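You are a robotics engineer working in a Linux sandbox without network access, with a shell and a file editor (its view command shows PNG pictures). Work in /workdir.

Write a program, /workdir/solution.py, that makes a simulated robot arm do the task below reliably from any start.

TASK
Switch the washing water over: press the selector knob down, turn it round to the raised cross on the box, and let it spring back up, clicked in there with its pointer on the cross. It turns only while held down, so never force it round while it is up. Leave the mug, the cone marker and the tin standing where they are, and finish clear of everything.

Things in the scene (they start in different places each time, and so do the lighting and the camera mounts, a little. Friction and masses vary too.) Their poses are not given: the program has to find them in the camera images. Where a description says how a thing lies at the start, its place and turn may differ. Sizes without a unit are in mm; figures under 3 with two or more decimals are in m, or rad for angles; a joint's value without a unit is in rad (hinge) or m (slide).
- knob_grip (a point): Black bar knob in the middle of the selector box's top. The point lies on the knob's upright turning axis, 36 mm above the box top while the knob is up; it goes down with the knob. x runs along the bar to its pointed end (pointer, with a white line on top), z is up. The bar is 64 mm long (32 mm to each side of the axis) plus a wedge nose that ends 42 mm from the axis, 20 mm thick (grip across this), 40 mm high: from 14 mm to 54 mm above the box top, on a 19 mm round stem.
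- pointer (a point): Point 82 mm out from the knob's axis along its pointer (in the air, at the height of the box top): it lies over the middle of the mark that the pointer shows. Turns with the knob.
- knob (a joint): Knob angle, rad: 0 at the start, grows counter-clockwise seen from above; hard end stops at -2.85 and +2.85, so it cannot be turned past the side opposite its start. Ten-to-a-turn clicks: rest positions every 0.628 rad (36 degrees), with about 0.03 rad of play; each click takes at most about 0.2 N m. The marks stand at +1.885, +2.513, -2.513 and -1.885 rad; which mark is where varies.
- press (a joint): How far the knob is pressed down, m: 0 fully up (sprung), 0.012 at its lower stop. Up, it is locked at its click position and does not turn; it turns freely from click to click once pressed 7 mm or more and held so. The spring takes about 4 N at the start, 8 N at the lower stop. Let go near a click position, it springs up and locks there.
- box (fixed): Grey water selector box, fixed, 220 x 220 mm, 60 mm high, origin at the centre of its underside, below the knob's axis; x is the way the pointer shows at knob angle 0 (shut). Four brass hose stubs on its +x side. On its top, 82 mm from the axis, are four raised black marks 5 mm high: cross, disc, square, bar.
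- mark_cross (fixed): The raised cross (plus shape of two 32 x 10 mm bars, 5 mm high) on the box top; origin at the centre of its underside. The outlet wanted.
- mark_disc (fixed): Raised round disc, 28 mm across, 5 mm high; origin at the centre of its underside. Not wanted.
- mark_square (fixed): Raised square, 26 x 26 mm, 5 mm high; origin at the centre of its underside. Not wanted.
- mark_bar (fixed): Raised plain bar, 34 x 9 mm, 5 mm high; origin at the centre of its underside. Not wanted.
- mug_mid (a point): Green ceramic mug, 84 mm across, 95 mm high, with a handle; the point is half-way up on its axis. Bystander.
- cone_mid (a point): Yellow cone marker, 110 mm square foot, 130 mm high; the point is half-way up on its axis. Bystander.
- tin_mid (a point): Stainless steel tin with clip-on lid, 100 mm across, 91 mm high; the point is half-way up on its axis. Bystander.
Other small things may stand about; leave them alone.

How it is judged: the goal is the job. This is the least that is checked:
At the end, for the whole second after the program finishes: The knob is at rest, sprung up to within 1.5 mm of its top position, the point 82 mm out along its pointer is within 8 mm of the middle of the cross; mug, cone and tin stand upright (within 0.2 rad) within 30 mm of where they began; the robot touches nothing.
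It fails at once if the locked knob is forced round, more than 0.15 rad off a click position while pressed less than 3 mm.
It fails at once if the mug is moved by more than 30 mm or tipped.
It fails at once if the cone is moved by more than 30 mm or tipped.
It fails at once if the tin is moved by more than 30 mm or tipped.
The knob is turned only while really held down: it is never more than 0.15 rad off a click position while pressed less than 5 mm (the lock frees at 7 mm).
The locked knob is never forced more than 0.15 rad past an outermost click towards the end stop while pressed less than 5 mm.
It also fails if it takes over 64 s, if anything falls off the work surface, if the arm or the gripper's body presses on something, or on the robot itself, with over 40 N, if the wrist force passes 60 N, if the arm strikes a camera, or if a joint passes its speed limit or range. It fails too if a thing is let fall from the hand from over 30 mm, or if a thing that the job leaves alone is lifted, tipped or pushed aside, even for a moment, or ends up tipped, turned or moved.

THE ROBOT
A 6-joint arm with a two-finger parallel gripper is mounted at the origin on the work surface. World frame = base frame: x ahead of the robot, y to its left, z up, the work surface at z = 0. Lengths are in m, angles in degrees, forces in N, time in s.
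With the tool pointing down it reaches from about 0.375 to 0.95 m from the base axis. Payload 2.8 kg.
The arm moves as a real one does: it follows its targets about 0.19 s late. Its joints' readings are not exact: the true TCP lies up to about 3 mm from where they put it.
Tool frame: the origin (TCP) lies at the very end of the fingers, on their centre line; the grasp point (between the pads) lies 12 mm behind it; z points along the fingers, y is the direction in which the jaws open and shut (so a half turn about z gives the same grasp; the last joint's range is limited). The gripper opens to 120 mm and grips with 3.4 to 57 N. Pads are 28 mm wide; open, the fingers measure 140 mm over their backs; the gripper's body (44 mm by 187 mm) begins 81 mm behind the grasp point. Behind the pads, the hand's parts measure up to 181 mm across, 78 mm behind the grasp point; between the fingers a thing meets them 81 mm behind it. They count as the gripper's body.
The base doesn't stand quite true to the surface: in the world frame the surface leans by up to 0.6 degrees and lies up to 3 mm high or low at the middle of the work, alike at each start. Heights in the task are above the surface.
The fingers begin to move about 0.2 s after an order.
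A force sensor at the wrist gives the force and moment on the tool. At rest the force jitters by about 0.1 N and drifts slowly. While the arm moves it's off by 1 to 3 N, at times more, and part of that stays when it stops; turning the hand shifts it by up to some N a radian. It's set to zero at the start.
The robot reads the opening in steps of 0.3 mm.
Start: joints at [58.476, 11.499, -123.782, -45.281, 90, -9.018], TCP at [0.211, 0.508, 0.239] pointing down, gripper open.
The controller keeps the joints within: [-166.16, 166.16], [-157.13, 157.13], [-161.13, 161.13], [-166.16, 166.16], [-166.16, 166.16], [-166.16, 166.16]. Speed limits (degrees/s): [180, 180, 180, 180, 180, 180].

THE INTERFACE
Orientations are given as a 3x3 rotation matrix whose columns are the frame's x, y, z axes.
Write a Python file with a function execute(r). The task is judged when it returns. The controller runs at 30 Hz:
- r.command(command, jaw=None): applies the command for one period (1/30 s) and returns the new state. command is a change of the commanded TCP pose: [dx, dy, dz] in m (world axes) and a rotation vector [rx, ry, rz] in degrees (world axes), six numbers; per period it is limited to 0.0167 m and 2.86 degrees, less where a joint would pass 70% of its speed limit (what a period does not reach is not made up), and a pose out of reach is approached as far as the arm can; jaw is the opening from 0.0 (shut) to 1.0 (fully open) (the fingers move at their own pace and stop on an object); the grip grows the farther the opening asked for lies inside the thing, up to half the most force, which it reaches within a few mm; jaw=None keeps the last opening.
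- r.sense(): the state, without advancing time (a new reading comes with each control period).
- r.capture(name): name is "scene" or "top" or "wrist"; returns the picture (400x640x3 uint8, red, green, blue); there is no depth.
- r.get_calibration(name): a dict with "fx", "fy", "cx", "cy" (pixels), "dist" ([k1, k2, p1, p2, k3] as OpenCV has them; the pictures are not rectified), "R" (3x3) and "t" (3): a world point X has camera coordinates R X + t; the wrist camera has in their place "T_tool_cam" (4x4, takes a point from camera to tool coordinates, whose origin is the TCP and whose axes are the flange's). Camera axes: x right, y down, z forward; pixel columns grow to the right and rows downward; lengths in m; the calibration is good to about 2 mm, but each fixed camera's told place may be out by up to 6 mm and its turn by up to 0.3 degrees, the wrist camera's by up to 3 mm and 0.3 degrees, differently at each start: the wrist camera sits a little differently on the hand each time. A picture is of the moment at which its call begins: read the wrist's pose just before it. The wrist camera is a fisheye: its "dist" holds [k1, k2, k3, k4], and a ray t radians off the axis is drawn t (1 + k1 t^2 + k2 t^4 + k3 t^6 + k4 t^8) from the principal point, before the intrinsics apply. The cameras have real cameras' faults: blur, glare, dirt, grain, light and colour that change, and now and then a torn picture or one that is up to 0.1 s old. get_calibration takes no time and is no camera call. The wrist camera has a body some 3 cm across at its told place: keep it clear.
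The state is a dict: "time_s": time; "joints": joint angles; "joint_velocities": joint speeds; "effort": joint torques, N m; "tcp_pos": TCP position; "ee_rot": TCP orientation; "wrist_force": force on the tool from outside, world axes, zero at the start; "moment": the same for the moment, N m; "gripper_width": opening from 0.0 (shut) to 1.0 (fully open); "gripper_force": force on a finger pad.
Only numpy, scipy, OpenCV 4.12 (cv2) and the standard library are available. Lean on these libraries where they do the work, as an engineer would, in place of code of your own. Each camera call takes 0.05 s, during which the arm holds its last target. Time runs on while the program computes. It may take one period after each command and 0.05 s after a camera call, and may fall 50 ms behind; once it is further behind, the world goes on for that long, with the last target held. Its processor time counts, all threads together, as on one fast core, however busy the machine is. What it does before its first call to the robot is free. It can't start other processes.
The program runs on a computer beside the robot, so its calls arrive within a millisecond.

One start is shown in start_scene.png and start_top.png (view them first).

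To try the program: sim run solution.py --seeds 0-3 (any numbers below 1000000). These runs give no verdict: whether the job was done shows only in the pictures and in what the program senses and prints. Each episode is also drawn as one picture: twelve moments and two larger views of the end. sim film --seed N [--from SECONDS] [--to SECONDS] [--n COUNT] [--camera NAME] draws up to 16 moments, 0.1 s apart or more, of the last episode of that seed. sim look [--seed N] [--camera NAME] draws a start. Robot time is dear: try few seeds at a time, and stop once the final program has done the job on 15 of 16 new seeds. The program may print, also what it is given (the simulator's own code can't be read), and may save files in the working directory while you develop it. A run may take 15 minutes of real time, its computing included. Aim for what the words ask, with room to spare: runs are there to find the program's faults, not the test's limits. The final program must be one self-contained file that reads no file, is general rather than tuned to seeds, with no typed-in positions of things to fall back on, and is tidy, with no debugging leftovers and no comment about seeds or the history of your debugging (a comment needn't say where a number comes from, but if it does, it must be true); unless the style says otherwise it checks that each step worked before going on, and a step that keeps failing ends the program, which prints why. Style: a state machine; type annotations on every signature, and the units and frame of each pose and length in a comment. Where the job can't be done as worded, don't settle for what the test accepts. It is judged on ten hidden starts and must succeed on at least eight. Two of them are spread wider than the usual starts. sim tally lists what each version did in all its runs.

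View /workdir/start_scene.png

View /workdir/start_top.png

```bash
cd /workdir; ls -la; sim --help; sim run --help; sim look --help; nproc; python3 -V
```

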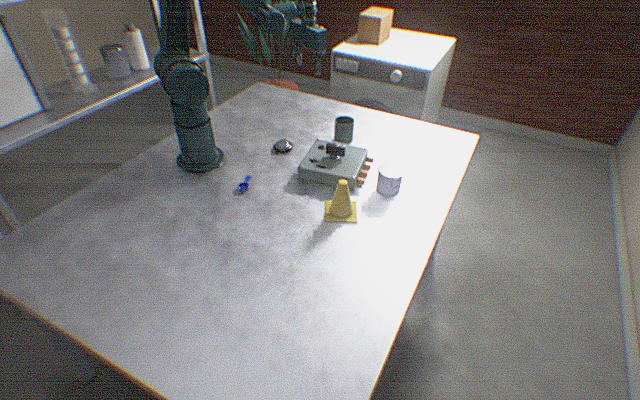

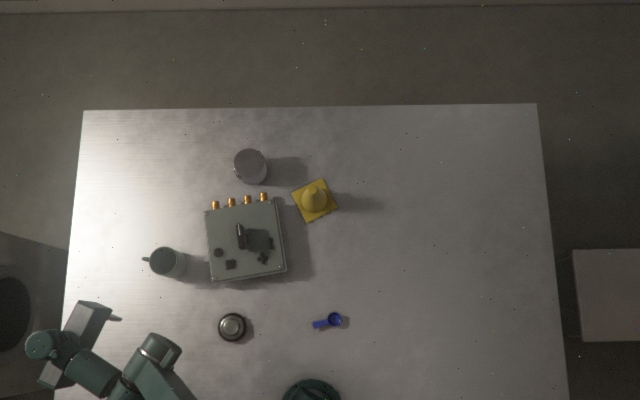

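```text
total 856
drwxr-xr-x  3 agent agent   4096 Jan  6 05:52 .
drwxr-xr-x 23 root  root    4096 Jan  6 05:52 ..
drwxr-xr-x  2 agent agent   4096 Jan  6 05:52 pics
-rw-r--r--  1 agent agent 573820 Jan  1  1970 start_scene.png
-rw-r--r--  1 agent agent 286086 Jan  1  1970 start_top.png
usage: sim [-h] {run,look,film,tally} ...

positional arguments:
  {run,look,film,tally}

options:
  -h, --help            show this help message and exit
usage: sim run [-h] [--seeds SEEDS] [--film] program

positional arguments:
  program

options:
  -h, --help     show this help message and exit
  --seeds SEEDS
  --film
usage: sim look [-h] [--seed SEED] [--camera CAMERA]

options:
  -h, --help       show this help message and exit
  --seed SEED
  --camera CAMERA
4
Python 3.13.15
```

```bash
cd /workdir; for s in 1 2 3 4 5 6; do sim look --seed $s --camera top; done; sim look --seed 1 --camera wrist; sim look --seed 1; ls pics; python3 -c "import cv2,scipy;print(cv2.__version__,scipy.__version__)"
```

```text
picture: /workdir/pics/look_1.png
picture: /workdir/pics/look_2.png
picture: /workdir/pics/look_3.png
picture: /workdir/pics/look_4.png
picture: /workdir/pics/look_5.png
picture: /workdir/pics/look_6.png
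picture: /workdir/pics/look_7.png
picture: /workdir/pics/look_8.png
look_1.png
look_2.png
look_3.png
look_4.png
look_5.png
look_6.png
look_7.png
look_8.png
4.12.0 1.16.1
```

```bash
cd /workdir; python3 -c "
import cv2,numpy as np
I=[cv2.imread(f'pics/look_{i}.png') for i in range(1,9)]
print([i.shape for i in I])
cv2.imwrite('m.png',np.vstack([np.hstack(I[i:i+2]) for i in (0,2,4)]))
"
```

View /workdir/m.png

View /workdir/pics/look_7.png

```text
[(400, 640, 3), (400, 640, 3), (400, 640, 3), (400, 640, 3), (400, 640, 3), (400, 640, 3), (400, 640, 3), (400, 640, 3)]
```

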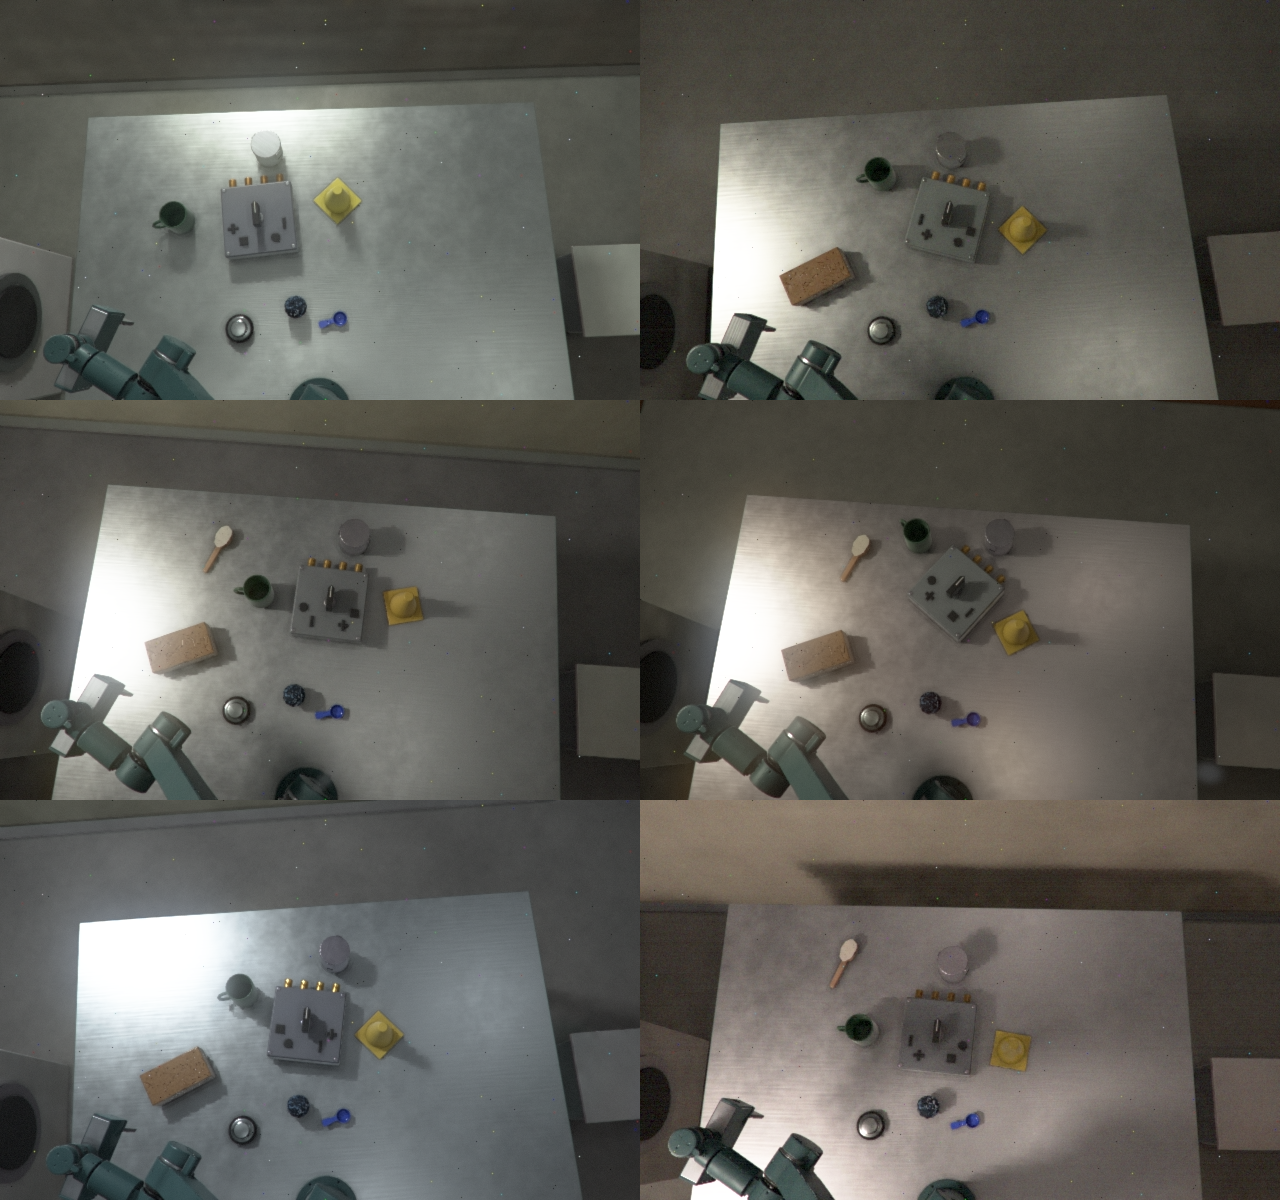

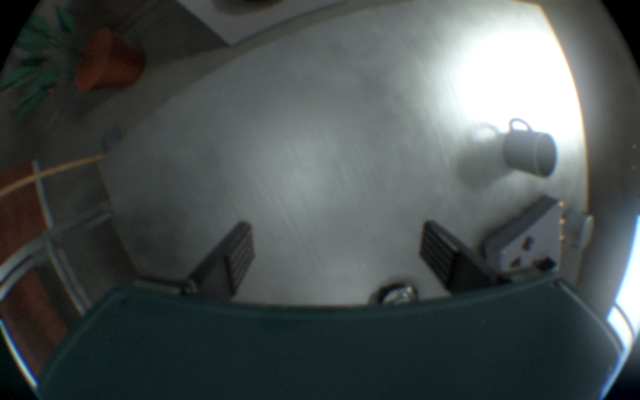

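```bash
cd /workdir; mkdir -p d; cat > p0.py <<'E'
import numpy as np, cv2, pickle, time
def execute(r):
    np.set_printoptions(precision=4,suppress=True)
    s=r.sense(); print(s)
    D={}
    for n in ("top","scene","wrist"):
        c=r.get_calibration(n); print(n,c); D[n]=(c,[r.capture(n) for _ in range(3)])
    pickle.dump(D,open(f'/workdir/d/start_{time.time():.0f}.pkl','wb'))
E
sim run p0.py --seeds 1; ls d
```

```text
seed 1: ran (1.75 s)
  peaks (forces smoothed over 0.04 s; joint_speed as a share of its limit): {'wrist_N': 1.12, 'joint_speed': 0.01}
  printed:
    {'time_s': 0.0, 'joints': array([  58.4776,   11.7846, -124.1726,  -45.0056,   90.0002,   -9.0176]), 'joint_velocities': array([-0.1048,  0.8411, -1.302 ,  1.0337,  0.1024,  0.1035]), 'effort': array([ -0.1617, -22.8044,  15.2834,  -3.8236,   0.0409,   0.0318]), 'tcp_pos': array([0.2078, 0.5038, 0.2318]), 'ee_rot': array([[ 0.3827,  0.9238, -0.0087],
           [ 0.9237, -0.3828, -0.0142],
           [-0.0164, -0.0026, -0.9999]]), 'wrist_force': array([0., 0., 0.]), 'moment': array([0.0059, 0.0039, 0.0022]), 'gripper_force': 0.0, 'gripper_width': 1.0001332445036641}
    top {'fx': 502.8888888888889, 'fy': 502.8888888888889, 'cx': 334.5, 'cy': 212.05555555555557, 'dist': array([-0.0103,  0.    ,  0.    ,  0.    ,  0.    ]), 'R': array([[-0.0345, -0.9994, -0.0032],
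           [-0.9739,  0.0343, -0.2245],
           [ 0.2244, -0.0046, -0.9745]]), 't': array([-0.0355,  0.5727,  1.4634])}
    scene {'fx': 383.9555555555556, 'fy': 384.07222222222225, 'cx': 321.6166666666666, 'cy': 199.9611111111111, 'dist': array([0., 0., 0., 0., 0.]), 'R': array([[ 0.8869,  0.462 , -0.0001],
           [ 0.291 , -0.5589, -0.7765],
           [-0.3588,  0.6886, -0.6302]]), 't': array([-0.4732, -0.1329,  1.5499])}
    wrist {'fx': 255.42857142857144, 'fy': 256.2857142857143, 'cx': 319.5, 'cy': 199.5, 'dist': array([-0.0314, -0.0143,  0.    ,  0.    ]), 'T_tool_cam': array([[-0.0002, -0.9682, -0.2501,  0.0693],
           [ 1.    , -0.0001, -0.0004, -0.0151],
           [ 0.0004, -0.2501,  0.9682, -0.1628],
           [ 0.    ,  0.    ,  0.    ,  1.    ]])}
1 run
start_1799214809.pkl
```

```bash
cd /workdir; cat > v.py <<'E'
import numpy as np, cv2
def project(cal,P,pose=None):
    P=np.asarray(P,float); sh=P.shape[:-1]; P=P.reshape(-1,3)
    K=np.array([[cal['fx'],0,cal['cx']],[0,cal['fy'],cal['cy']],[0,0,1]])
    if pose is None:
        C=P@cal['R'].T+cal['t']; x=C[:,:2]/C[:,2:]; r2=(x**2).sum(1,keepdims=True); x=x*(1+cal['dist'][0]*r2)
    else:
        T=np.eye(4);T[:3,:3]=pose[1];T[:3,3]=pose[0];T=T@cal['T_tool_cam']
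        C=(P-T[:3,3])@T[:3,:3]; r=np.hypot(C[:,0],C[:,1])+1e-12; t=np.arctan2(r,C[:,2]); k=cal['dist']
        x=C[:,:2]*(t*(1+k[0]*t**2+k[1]*t**4)/r)[:,None]
    return (x*[cal['fx'],cal['fy']]+[cal['cx'],cal['cy']]).reshape(*sh,2)
def rect(img,cal,c,yaw,half,res,z,pose=None):
    g=np.arange(-half,half+res/2,res); X,Y=np.meshgrid(g,g)
    P=np.stack([c[0]+np.cos(yaw)*X-np.sin(yaw)*Y,c[1]+np.sin(yaw)*X+np.cos(yaw)*Y,0*X+z],-1)
    return cv2.remap(img,project(cal,P,pose).astype(np.float32),None,cv2.INTER_CUBIC)
E
python3 -c "
from v import *;import pickle,glob
D=pickle.load(open(glob.glob('d/start*')[0],'rb'))
c,I=D['top'];im=np.mean(I,0).astype(np.uint8)
cv2.imwrite('m.png',rect(im,c,(0.62,0.2),0,.25,.0005,.06)[...,::-1])"
```

View /workdir/m.png

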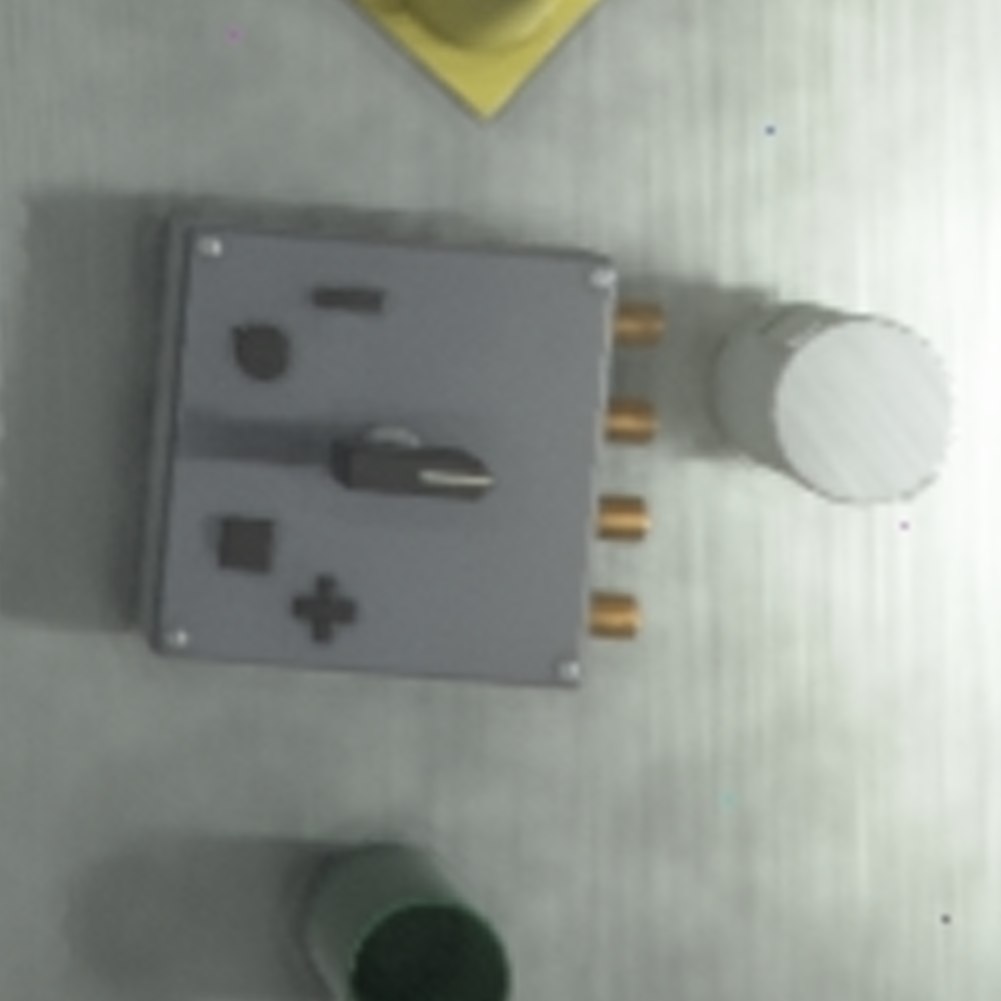

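```bash
cd /workdir; cat > p1.py <<'E'
import numpy as np, cv2, pickle, time
from scipy.spatial.transform import Rotation as Rot
exec(open('/workdir/v.py').read())
ANG=np.array([1.885,2.513,-2.513,-1.885])
MK=0.082*np.c_[np.cos(ANG),np.sin(ANG)]
ST=np.array([[.122,y] for y in (-.072,-.024,.024,.072)])
def find_box(img,cal):
    res=.003; c=np.array([.62,0]); half=.6
    im=rect(img,cal,c,0,half,res,.062).astype(np.float32)+4
    k=cv2.getStructuringElement(cv2.MORPH_ELLIPSE,(15,15))
    L=cv2.GaussianBlur(np.log(im.mean(2)),(0,0),.7)
    dark=cv2.GaussianBlur(cv2.morphologyEx(L,cv2.MORPH_BLACKHAT,k),(0,0),1.3)
    B=cv2.GaussianBlur(np.log(im[...,0]/im[...,2]),(0,0),1)
    brass=cv2.GaussianBlur(cv2.morphologyEx(B,cv2.MORPH_TOPHAT,k),(0,0),1.3)
    f=[np.log(np.clip(m,.03,.5)/.03) for m in (dark,brass)]
    n=L.shape[0];p=52;best=[]
    for yaw in np.radians(np.arange(-180,180,3)):
        R=np.array([[np.cos(yaw),-np.sin(yaw)],[np.sin(yaw),np.cos(yaw)]])
        S=0
        for m,pts in ((f[0],np.r_[MK,[[0,0]]]),(f[1],ST)):
            for i,j in np.rint(pts@R.T/res).astype(int):
                S=S+m[p+j:n-p+j,p+i:n-p+i]
        _,v,_,loc=cv2.minMaxLoc(S); best.append((v/9,*(c-half+(np.array(loc)+p)*res),yaw))
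    best=np.array(best);b=best[best[:,0].argmax()]
    far=np.abs((best[:,3]-b[3]+np.pi)%(2*np.pi)-np.pi)>.5
    return b,best[far,0].max()
def down(y): return np.array([[np.cos(y),np.sin(y),0],[np.sin(y),-np.cos(y),0],[0,0,-1]])
def execute(r):
    np.set_printoptions(precision=4,suppress=True,linewidth=150)
    D={'cal':{n:r.get_calibration(n) for n in('top','wrist','scene')},'views':[],'log':[]}
    D['top']=[r.capture('top') for _ in range(3)];D['scene']=r.capture('scene')
    b,sec=find_box(np.median(D['top'],0).astype(np.uint8),D['cal']['top']);print(b,sec);D['b']=b
    s=r.sense();print(s['time_s'],s['tcp_pos'],s['joints'])
    cur=np.array([.211,.508,.239,np.radians(58.476+9.018)])
    def step(n):
        nonlocal cur
        d=n-cur;cur=n.copy();s=r.command([*d[:3],0,0,np.degrees(d[3])]);D['log'].append((cur.copy(),s));return s
    def move(g):
        g=np.array(g);a=cur.copy();T=max(np.linalg.norm((g-a)[:3])/.3,abs(g[3]-a[3])/np.radians(80),.3)*1.57
        n=int(T*30)+1
        for i in range(1,n+1): step(a+(g-a)*(1-np.cos(np.pi*i/n))/2)
        for i in range(20): s=step(g)
        R=s['ee_rot'];print(round(s['time_s'],2),'err',s['tcp_pos']-g[:3],np.degrees(Rot.from_matrix(R@down(g[3]).T).as_rotvec()),s['joints'],s['wrist_force'])
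    for dy,z in ((90,.18),(-90,.18),(0,.18)):
        move([b[1],b[2],z,b[3]+np.radians(dy)])
        v=[]
        for _ in range(3):
            s=r.sense();v.append(((s['tcp_pos'],s['ee_rot']),r.capture('wrist')))
        D['views'].append(v)
    pickle.dump(D,open(f'/workdir/d/h_{b[1]:.3f}_{b[2]:.3f}.pkl','wb'))
E
python3 -c "
from p1 import *;import glob
D=pickle.load(open(glob.glob('d/start*')[0],'rb'))
c,I=D['top'];t=time.time();print(find_box(I[0],c),time.time()-t)" && sim run p1.py --seeds 2,5,6
```

```text
(array([2.69922765, 0.56      , 0.177     , 0.05235988]), np.float64(1.5907155142890081)) 0.1843876838684082
seed 2: ran (12.5 s, 0.05 s of it while the program computed)
  peaks (forces smoothed over 0.04 s; joint_speed as a share of its limit): {'wrist_N': 1.19, 'joint_speed': 0.44}
  printed:
    [ 2.7475  0.566   0.018  -0.3665] 1.590190675523546
    0.25 [0.2081 0.5043 0.2324] [  58.48     11.7592 -124.1342  -45.0384   90.0012   -9.018 ]
    4.12 err [-0.0005  0.0002 -0.0005] [-0.003  -0.0021  0.0089] [  -6.925    20.671  -124.42    -55.0934   89.9973  -75.9338] [0.0098 0.0726 0.7034]
    8.47 err [-0.0005  0.0001 -0.0005] [-0.0001  0.0043 -0.    ] [  -6.9323   20.6787 -124.4168  -55.0912   89.9994  104.0678] [-0.1097  0.4075  0.6259]
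    11.05 err [-0.0005  0.0001 -0.0005] [-0.0024 -0.0024 -0.0091] [  -6.931    20.6748 -124.4163  -55.0938   89.9979   14.0781] [-0.0148  0.1198  0.4947]
seed 5: ran (12.38 s)
  peaks (forces smoothed over 0.04 s; joint_speed as a share of its limit): {'wrist_N': 1.28, 'joint_speed': 0.44}
  printed:
    [ 2.7094  0.539   0.018  -0.1571] 1.4899551603529189
    0.2 [0.2079 0.5038 0.2318] [  58.4776   11.7854 -124.1721  -45.0079   89.998    -9.0175]
    4.0 err [-0.0005  0.0002 -0.0004] [-0.0017 -0.009   0.009 ] [  -7.2722   18.0683 -128.7772  -56.8545   89.9995  -88.2813] [0.2532 0.2143 0.3524]
    8.35 err [-0.0005  0.0001 -0.0005] [-0.0014  0.0009  0.0037] [  -7.2804   18.0743 -128.771   -56.8446   89.9985   91.7159] [ 0.4799 -0.2913  0.4485]
    10.93 err [-0.0005  0.0001 -0.0005] [-0.0016  0.0009 -0.0092] [  -7.2816   18.0739 -128.7718  -56.845    89.9983    1.7276] [0.4416 0.1556 0.5754]
seed 6: ran (12.25 s, 0.07 s of it while the program computed)
  peaks (forces smoothed over 0.04 s; joint_speed as a share of its limit): {'wrist_N': 1.19, 'joint_speed': 0.44}
  printed:
    [ 2.7981  0.503   0.036  -0.1047] 1.6259791056315105
    0.2667 [0.2081 0.5042 0.2324] [  58.4779   11.7601 -124.1336  -45.036    90.0003   -9.0164]
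    3.87 err [-0.0006  0.0002 -0.0005] [-0.0015  0.0137  0.0093] [  -5.7363   14.6205 -134.2976  -58.9046   89.9971  -89.7457] [-0.1382  0.2693  0.2564]
    8.22 err [-0.0003  0.0001 -0.0003] [-0.0062 -0.0449  0.0049] [  -5.7417   14.6298 -134.2879  -58.9631   89.9983   90.2534] [-0.2969 -0.4821  0.8208]
    10.8 err [-0.0003  0.0001 -0.0004] [-0.0071 -0.0411 -0.0078] [  -5.7435   14.629  -134.2909  -58.9615   89.997     0.2643] [ 0.0287 -0.1907  0.6835]
seed 2 drawn, picture: /workdir/pics/film_4_2.png
seed 5 drawn, picture: /workdir/pics/film_4_5.png
seed 6 drawn, picture: /workdir/pics/film_4_6.png
3 run
```

```bash
cd /workdir; python3 -c "
from v import *;import pickle,glob
np.set_printoptions(precision=4,suppress=True,linewidth=150)
rows=[];raw=[]
for f in sorted(glob.glob('d/h_*')):
  D=pickle.load(open(f,'rb'));b=D['b'];print(f,D['cal']['wrist']['T_tool_cam'][:3,3])
  rows.append(np.hstack([rect(v[0][1],D['cal']['wrist'],b[1:3],b[3],.15,.0005,.065,v[0][0]) for v in D['views']]))
  raw.append(np.hstack([v[0][1] for v in D['views']]))
for c,s in D['log'][:125:4]: print(round(s['time_s'],2),c,s['tcp_pos']-c[:3],s['wrist_force'])
cv2.imwrite('m.png',np.vstack(rows)[...,::-1]);cv2.imwrite('m2.png',np.vstack(raw)[...,::-1])"
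```

View /workdir/m.png

View /workdir/m2.png

```text
d/h_0.503_0.036.pkl [ 0.0693 -0.0151 -0.1628]
d/h_0.539_0.018.pkl [ 0.0693 -0.0151 -0.1628]
d/h_0.566_0.018.pkl [ 0.0693 -0.0151 -0.1628]
0.28 [0.2111 0.5079 0.239  1.178 ] [-0.003  -0.0037 -0.0067] [ 0.1265 -0.0104  0.7278]
0.42 [0.2134 0.5047 0.2386 1.1782] [-0.0053 -0.0005 -0.0063] [0.3282 0.3518 0.5873]
0.55 [0.2186 0.4975 0.2377 1.1786] [-0.0092  0.0059 -0.0052] [0.2244 0.5548 0.3781]
0.68 [0.2268 0.4862 0.2364 1.1792] [-0.011   0.0132 -0.0007] [0.386  0.8039 1.2622]
0.82 [0.2378 0.4711 0.2346 1.18  ] [-0.0141  0.0179  0.0006] [0.1602 0.5416 2.3805]
0.95 [0.2513 0.4524 0.2323 1.181 ] [-0.017   0.0227  0.0019] [-0.1683  0.3485  0.8158]
1.08 [0.2672 0.4305 0.2297 1.1822] [-0.0199  0.0271  0.0027] [ 0.4054 -0.654   0.2093]
1.22 [0.2851 0.4057 0.2267 1.1835] [-0.0226  0.0312  0.0033] [-1.3369 -1.0883  0.8198]
1.35 [0.3048 0.3785 0.2234 1.1849] [-0.025   0.0347  0.0039] [-1.6194 -0.1016 -1.403 ]
1.48 [0.326  0.3493 0.2199 1.1865] [-0.0269  0.0376  0.0044] [ 1.3513  0.1121 -1.778 ]
1.62 [0.3482 0.3186 0.2162 1.1882] [-0.0284  0.0399  0.0047] [ 1.3135  0.3754 -0.5804]
1.75 [0.3711 0.287  0.2124 1.1898] [-0.0295  0.0415  0.005 ] [-0.0133 -0.8092  0.0865]
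1.88 [0.3943 0.255  0.2085 1.1916] [-0.0299  0.0424  0.0061] [ 0.4995 -0.0191  1.9539]
2.02 [0.4174 0.2231 0.2047 1.1933] [-0.029   0.0431  0.0092] [-1.8836  2.1392  0.6135]
2.15 [0.44   0.1919 0.2009 1.1949] [-0.0297  0.0419  0.0084] [ 0.0209 -0.05    0.0978]
2.28 [0.4618 0.1619 0.1973 1.1966] [-0.0326  0.0396  0.0051] [ 2.1452 -0.4115 -0.4627]
2.42 [0.4822 0.1336 0.1939 1.1981] [-0.0307  0.0378  0.0054] [-1.7335  1.4318  0.8933]
2.55 [0.5011 0.1076 0.1908 1.1995] [-0.029   0.0353  0.0051] [-1.1458 -0.4623  1.7183]
2.68 [0.5181 0.0842 0.188  1.2007] [-0.0267  0.032   0.0047] [-1.32   -0.0086 -0.2717]
2.82 [0.5328 0.0639 0.1855 1.2018] [-0.0239  0.0282  0.0043] [-1.6203 -0.6987 -1.3099]
2.95 [0.545  0.0469 0.1835 1.2027] [-0.0202  0.0238  0.0043] [-0.2631 -0.6302  1.018 ]
3.08 [0.5546 0.0337 0.1819 1.2034] [-0.0143  0.019   0.0042] [0.5454 0.5154 0.4269]
3.22 [0.5614 0.0244 0.1808 1.2039] [-0.0107  0.014   0.0022] [ 0.1004 -1.3216 -0.0289]
3.35 [0.5651 0.0192 0.1801 1.2042] [-0.0068  0.0088  0.0009] [ 1.0249 -0.871   1.2988]
3.48 [0.566  0.018  0.18   1.2043] [-0.003   0.0036 -0.    ] [0.0337 0.3405 0.6297]
3.62 [0.566  0.018  0.18   1.2043] [-0.0012  0.0011 -0.0004] [-0.1255 -0.187   0.8267]
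3.75 [0.566  0.018  0.18   1.2043] [-0.0007  0.0005 -0.0004] [-0.0399  0.2223  0.8872]
3.88 [0.566  0.018  0.18   1.2043] [-0.0006  0.0003 -0.0004] [-0.0642  0.2768  0.8722]
4.02 [0.566  0.018  0.18   1.2043] [-0.0006  0.0003 -0.0005] [-0.1163  0.2101  0.413 ]
4.3 [0.566  0.018  0.18   1.2036] [-0.0005  0.0001 -0.0005] [ 0.2132 -0.0096  0.6899]
4.43 [0.566  0.018  0.18   1.1871] [-0.0005  0.0001 -0.0005] [0.1357 0.1285 0.7113]
4.57 [0.566  0.018  0.18   1.1487] [-0.0005  0.0001 -0.0005] [0.4771 0.4628 0.5966]
```

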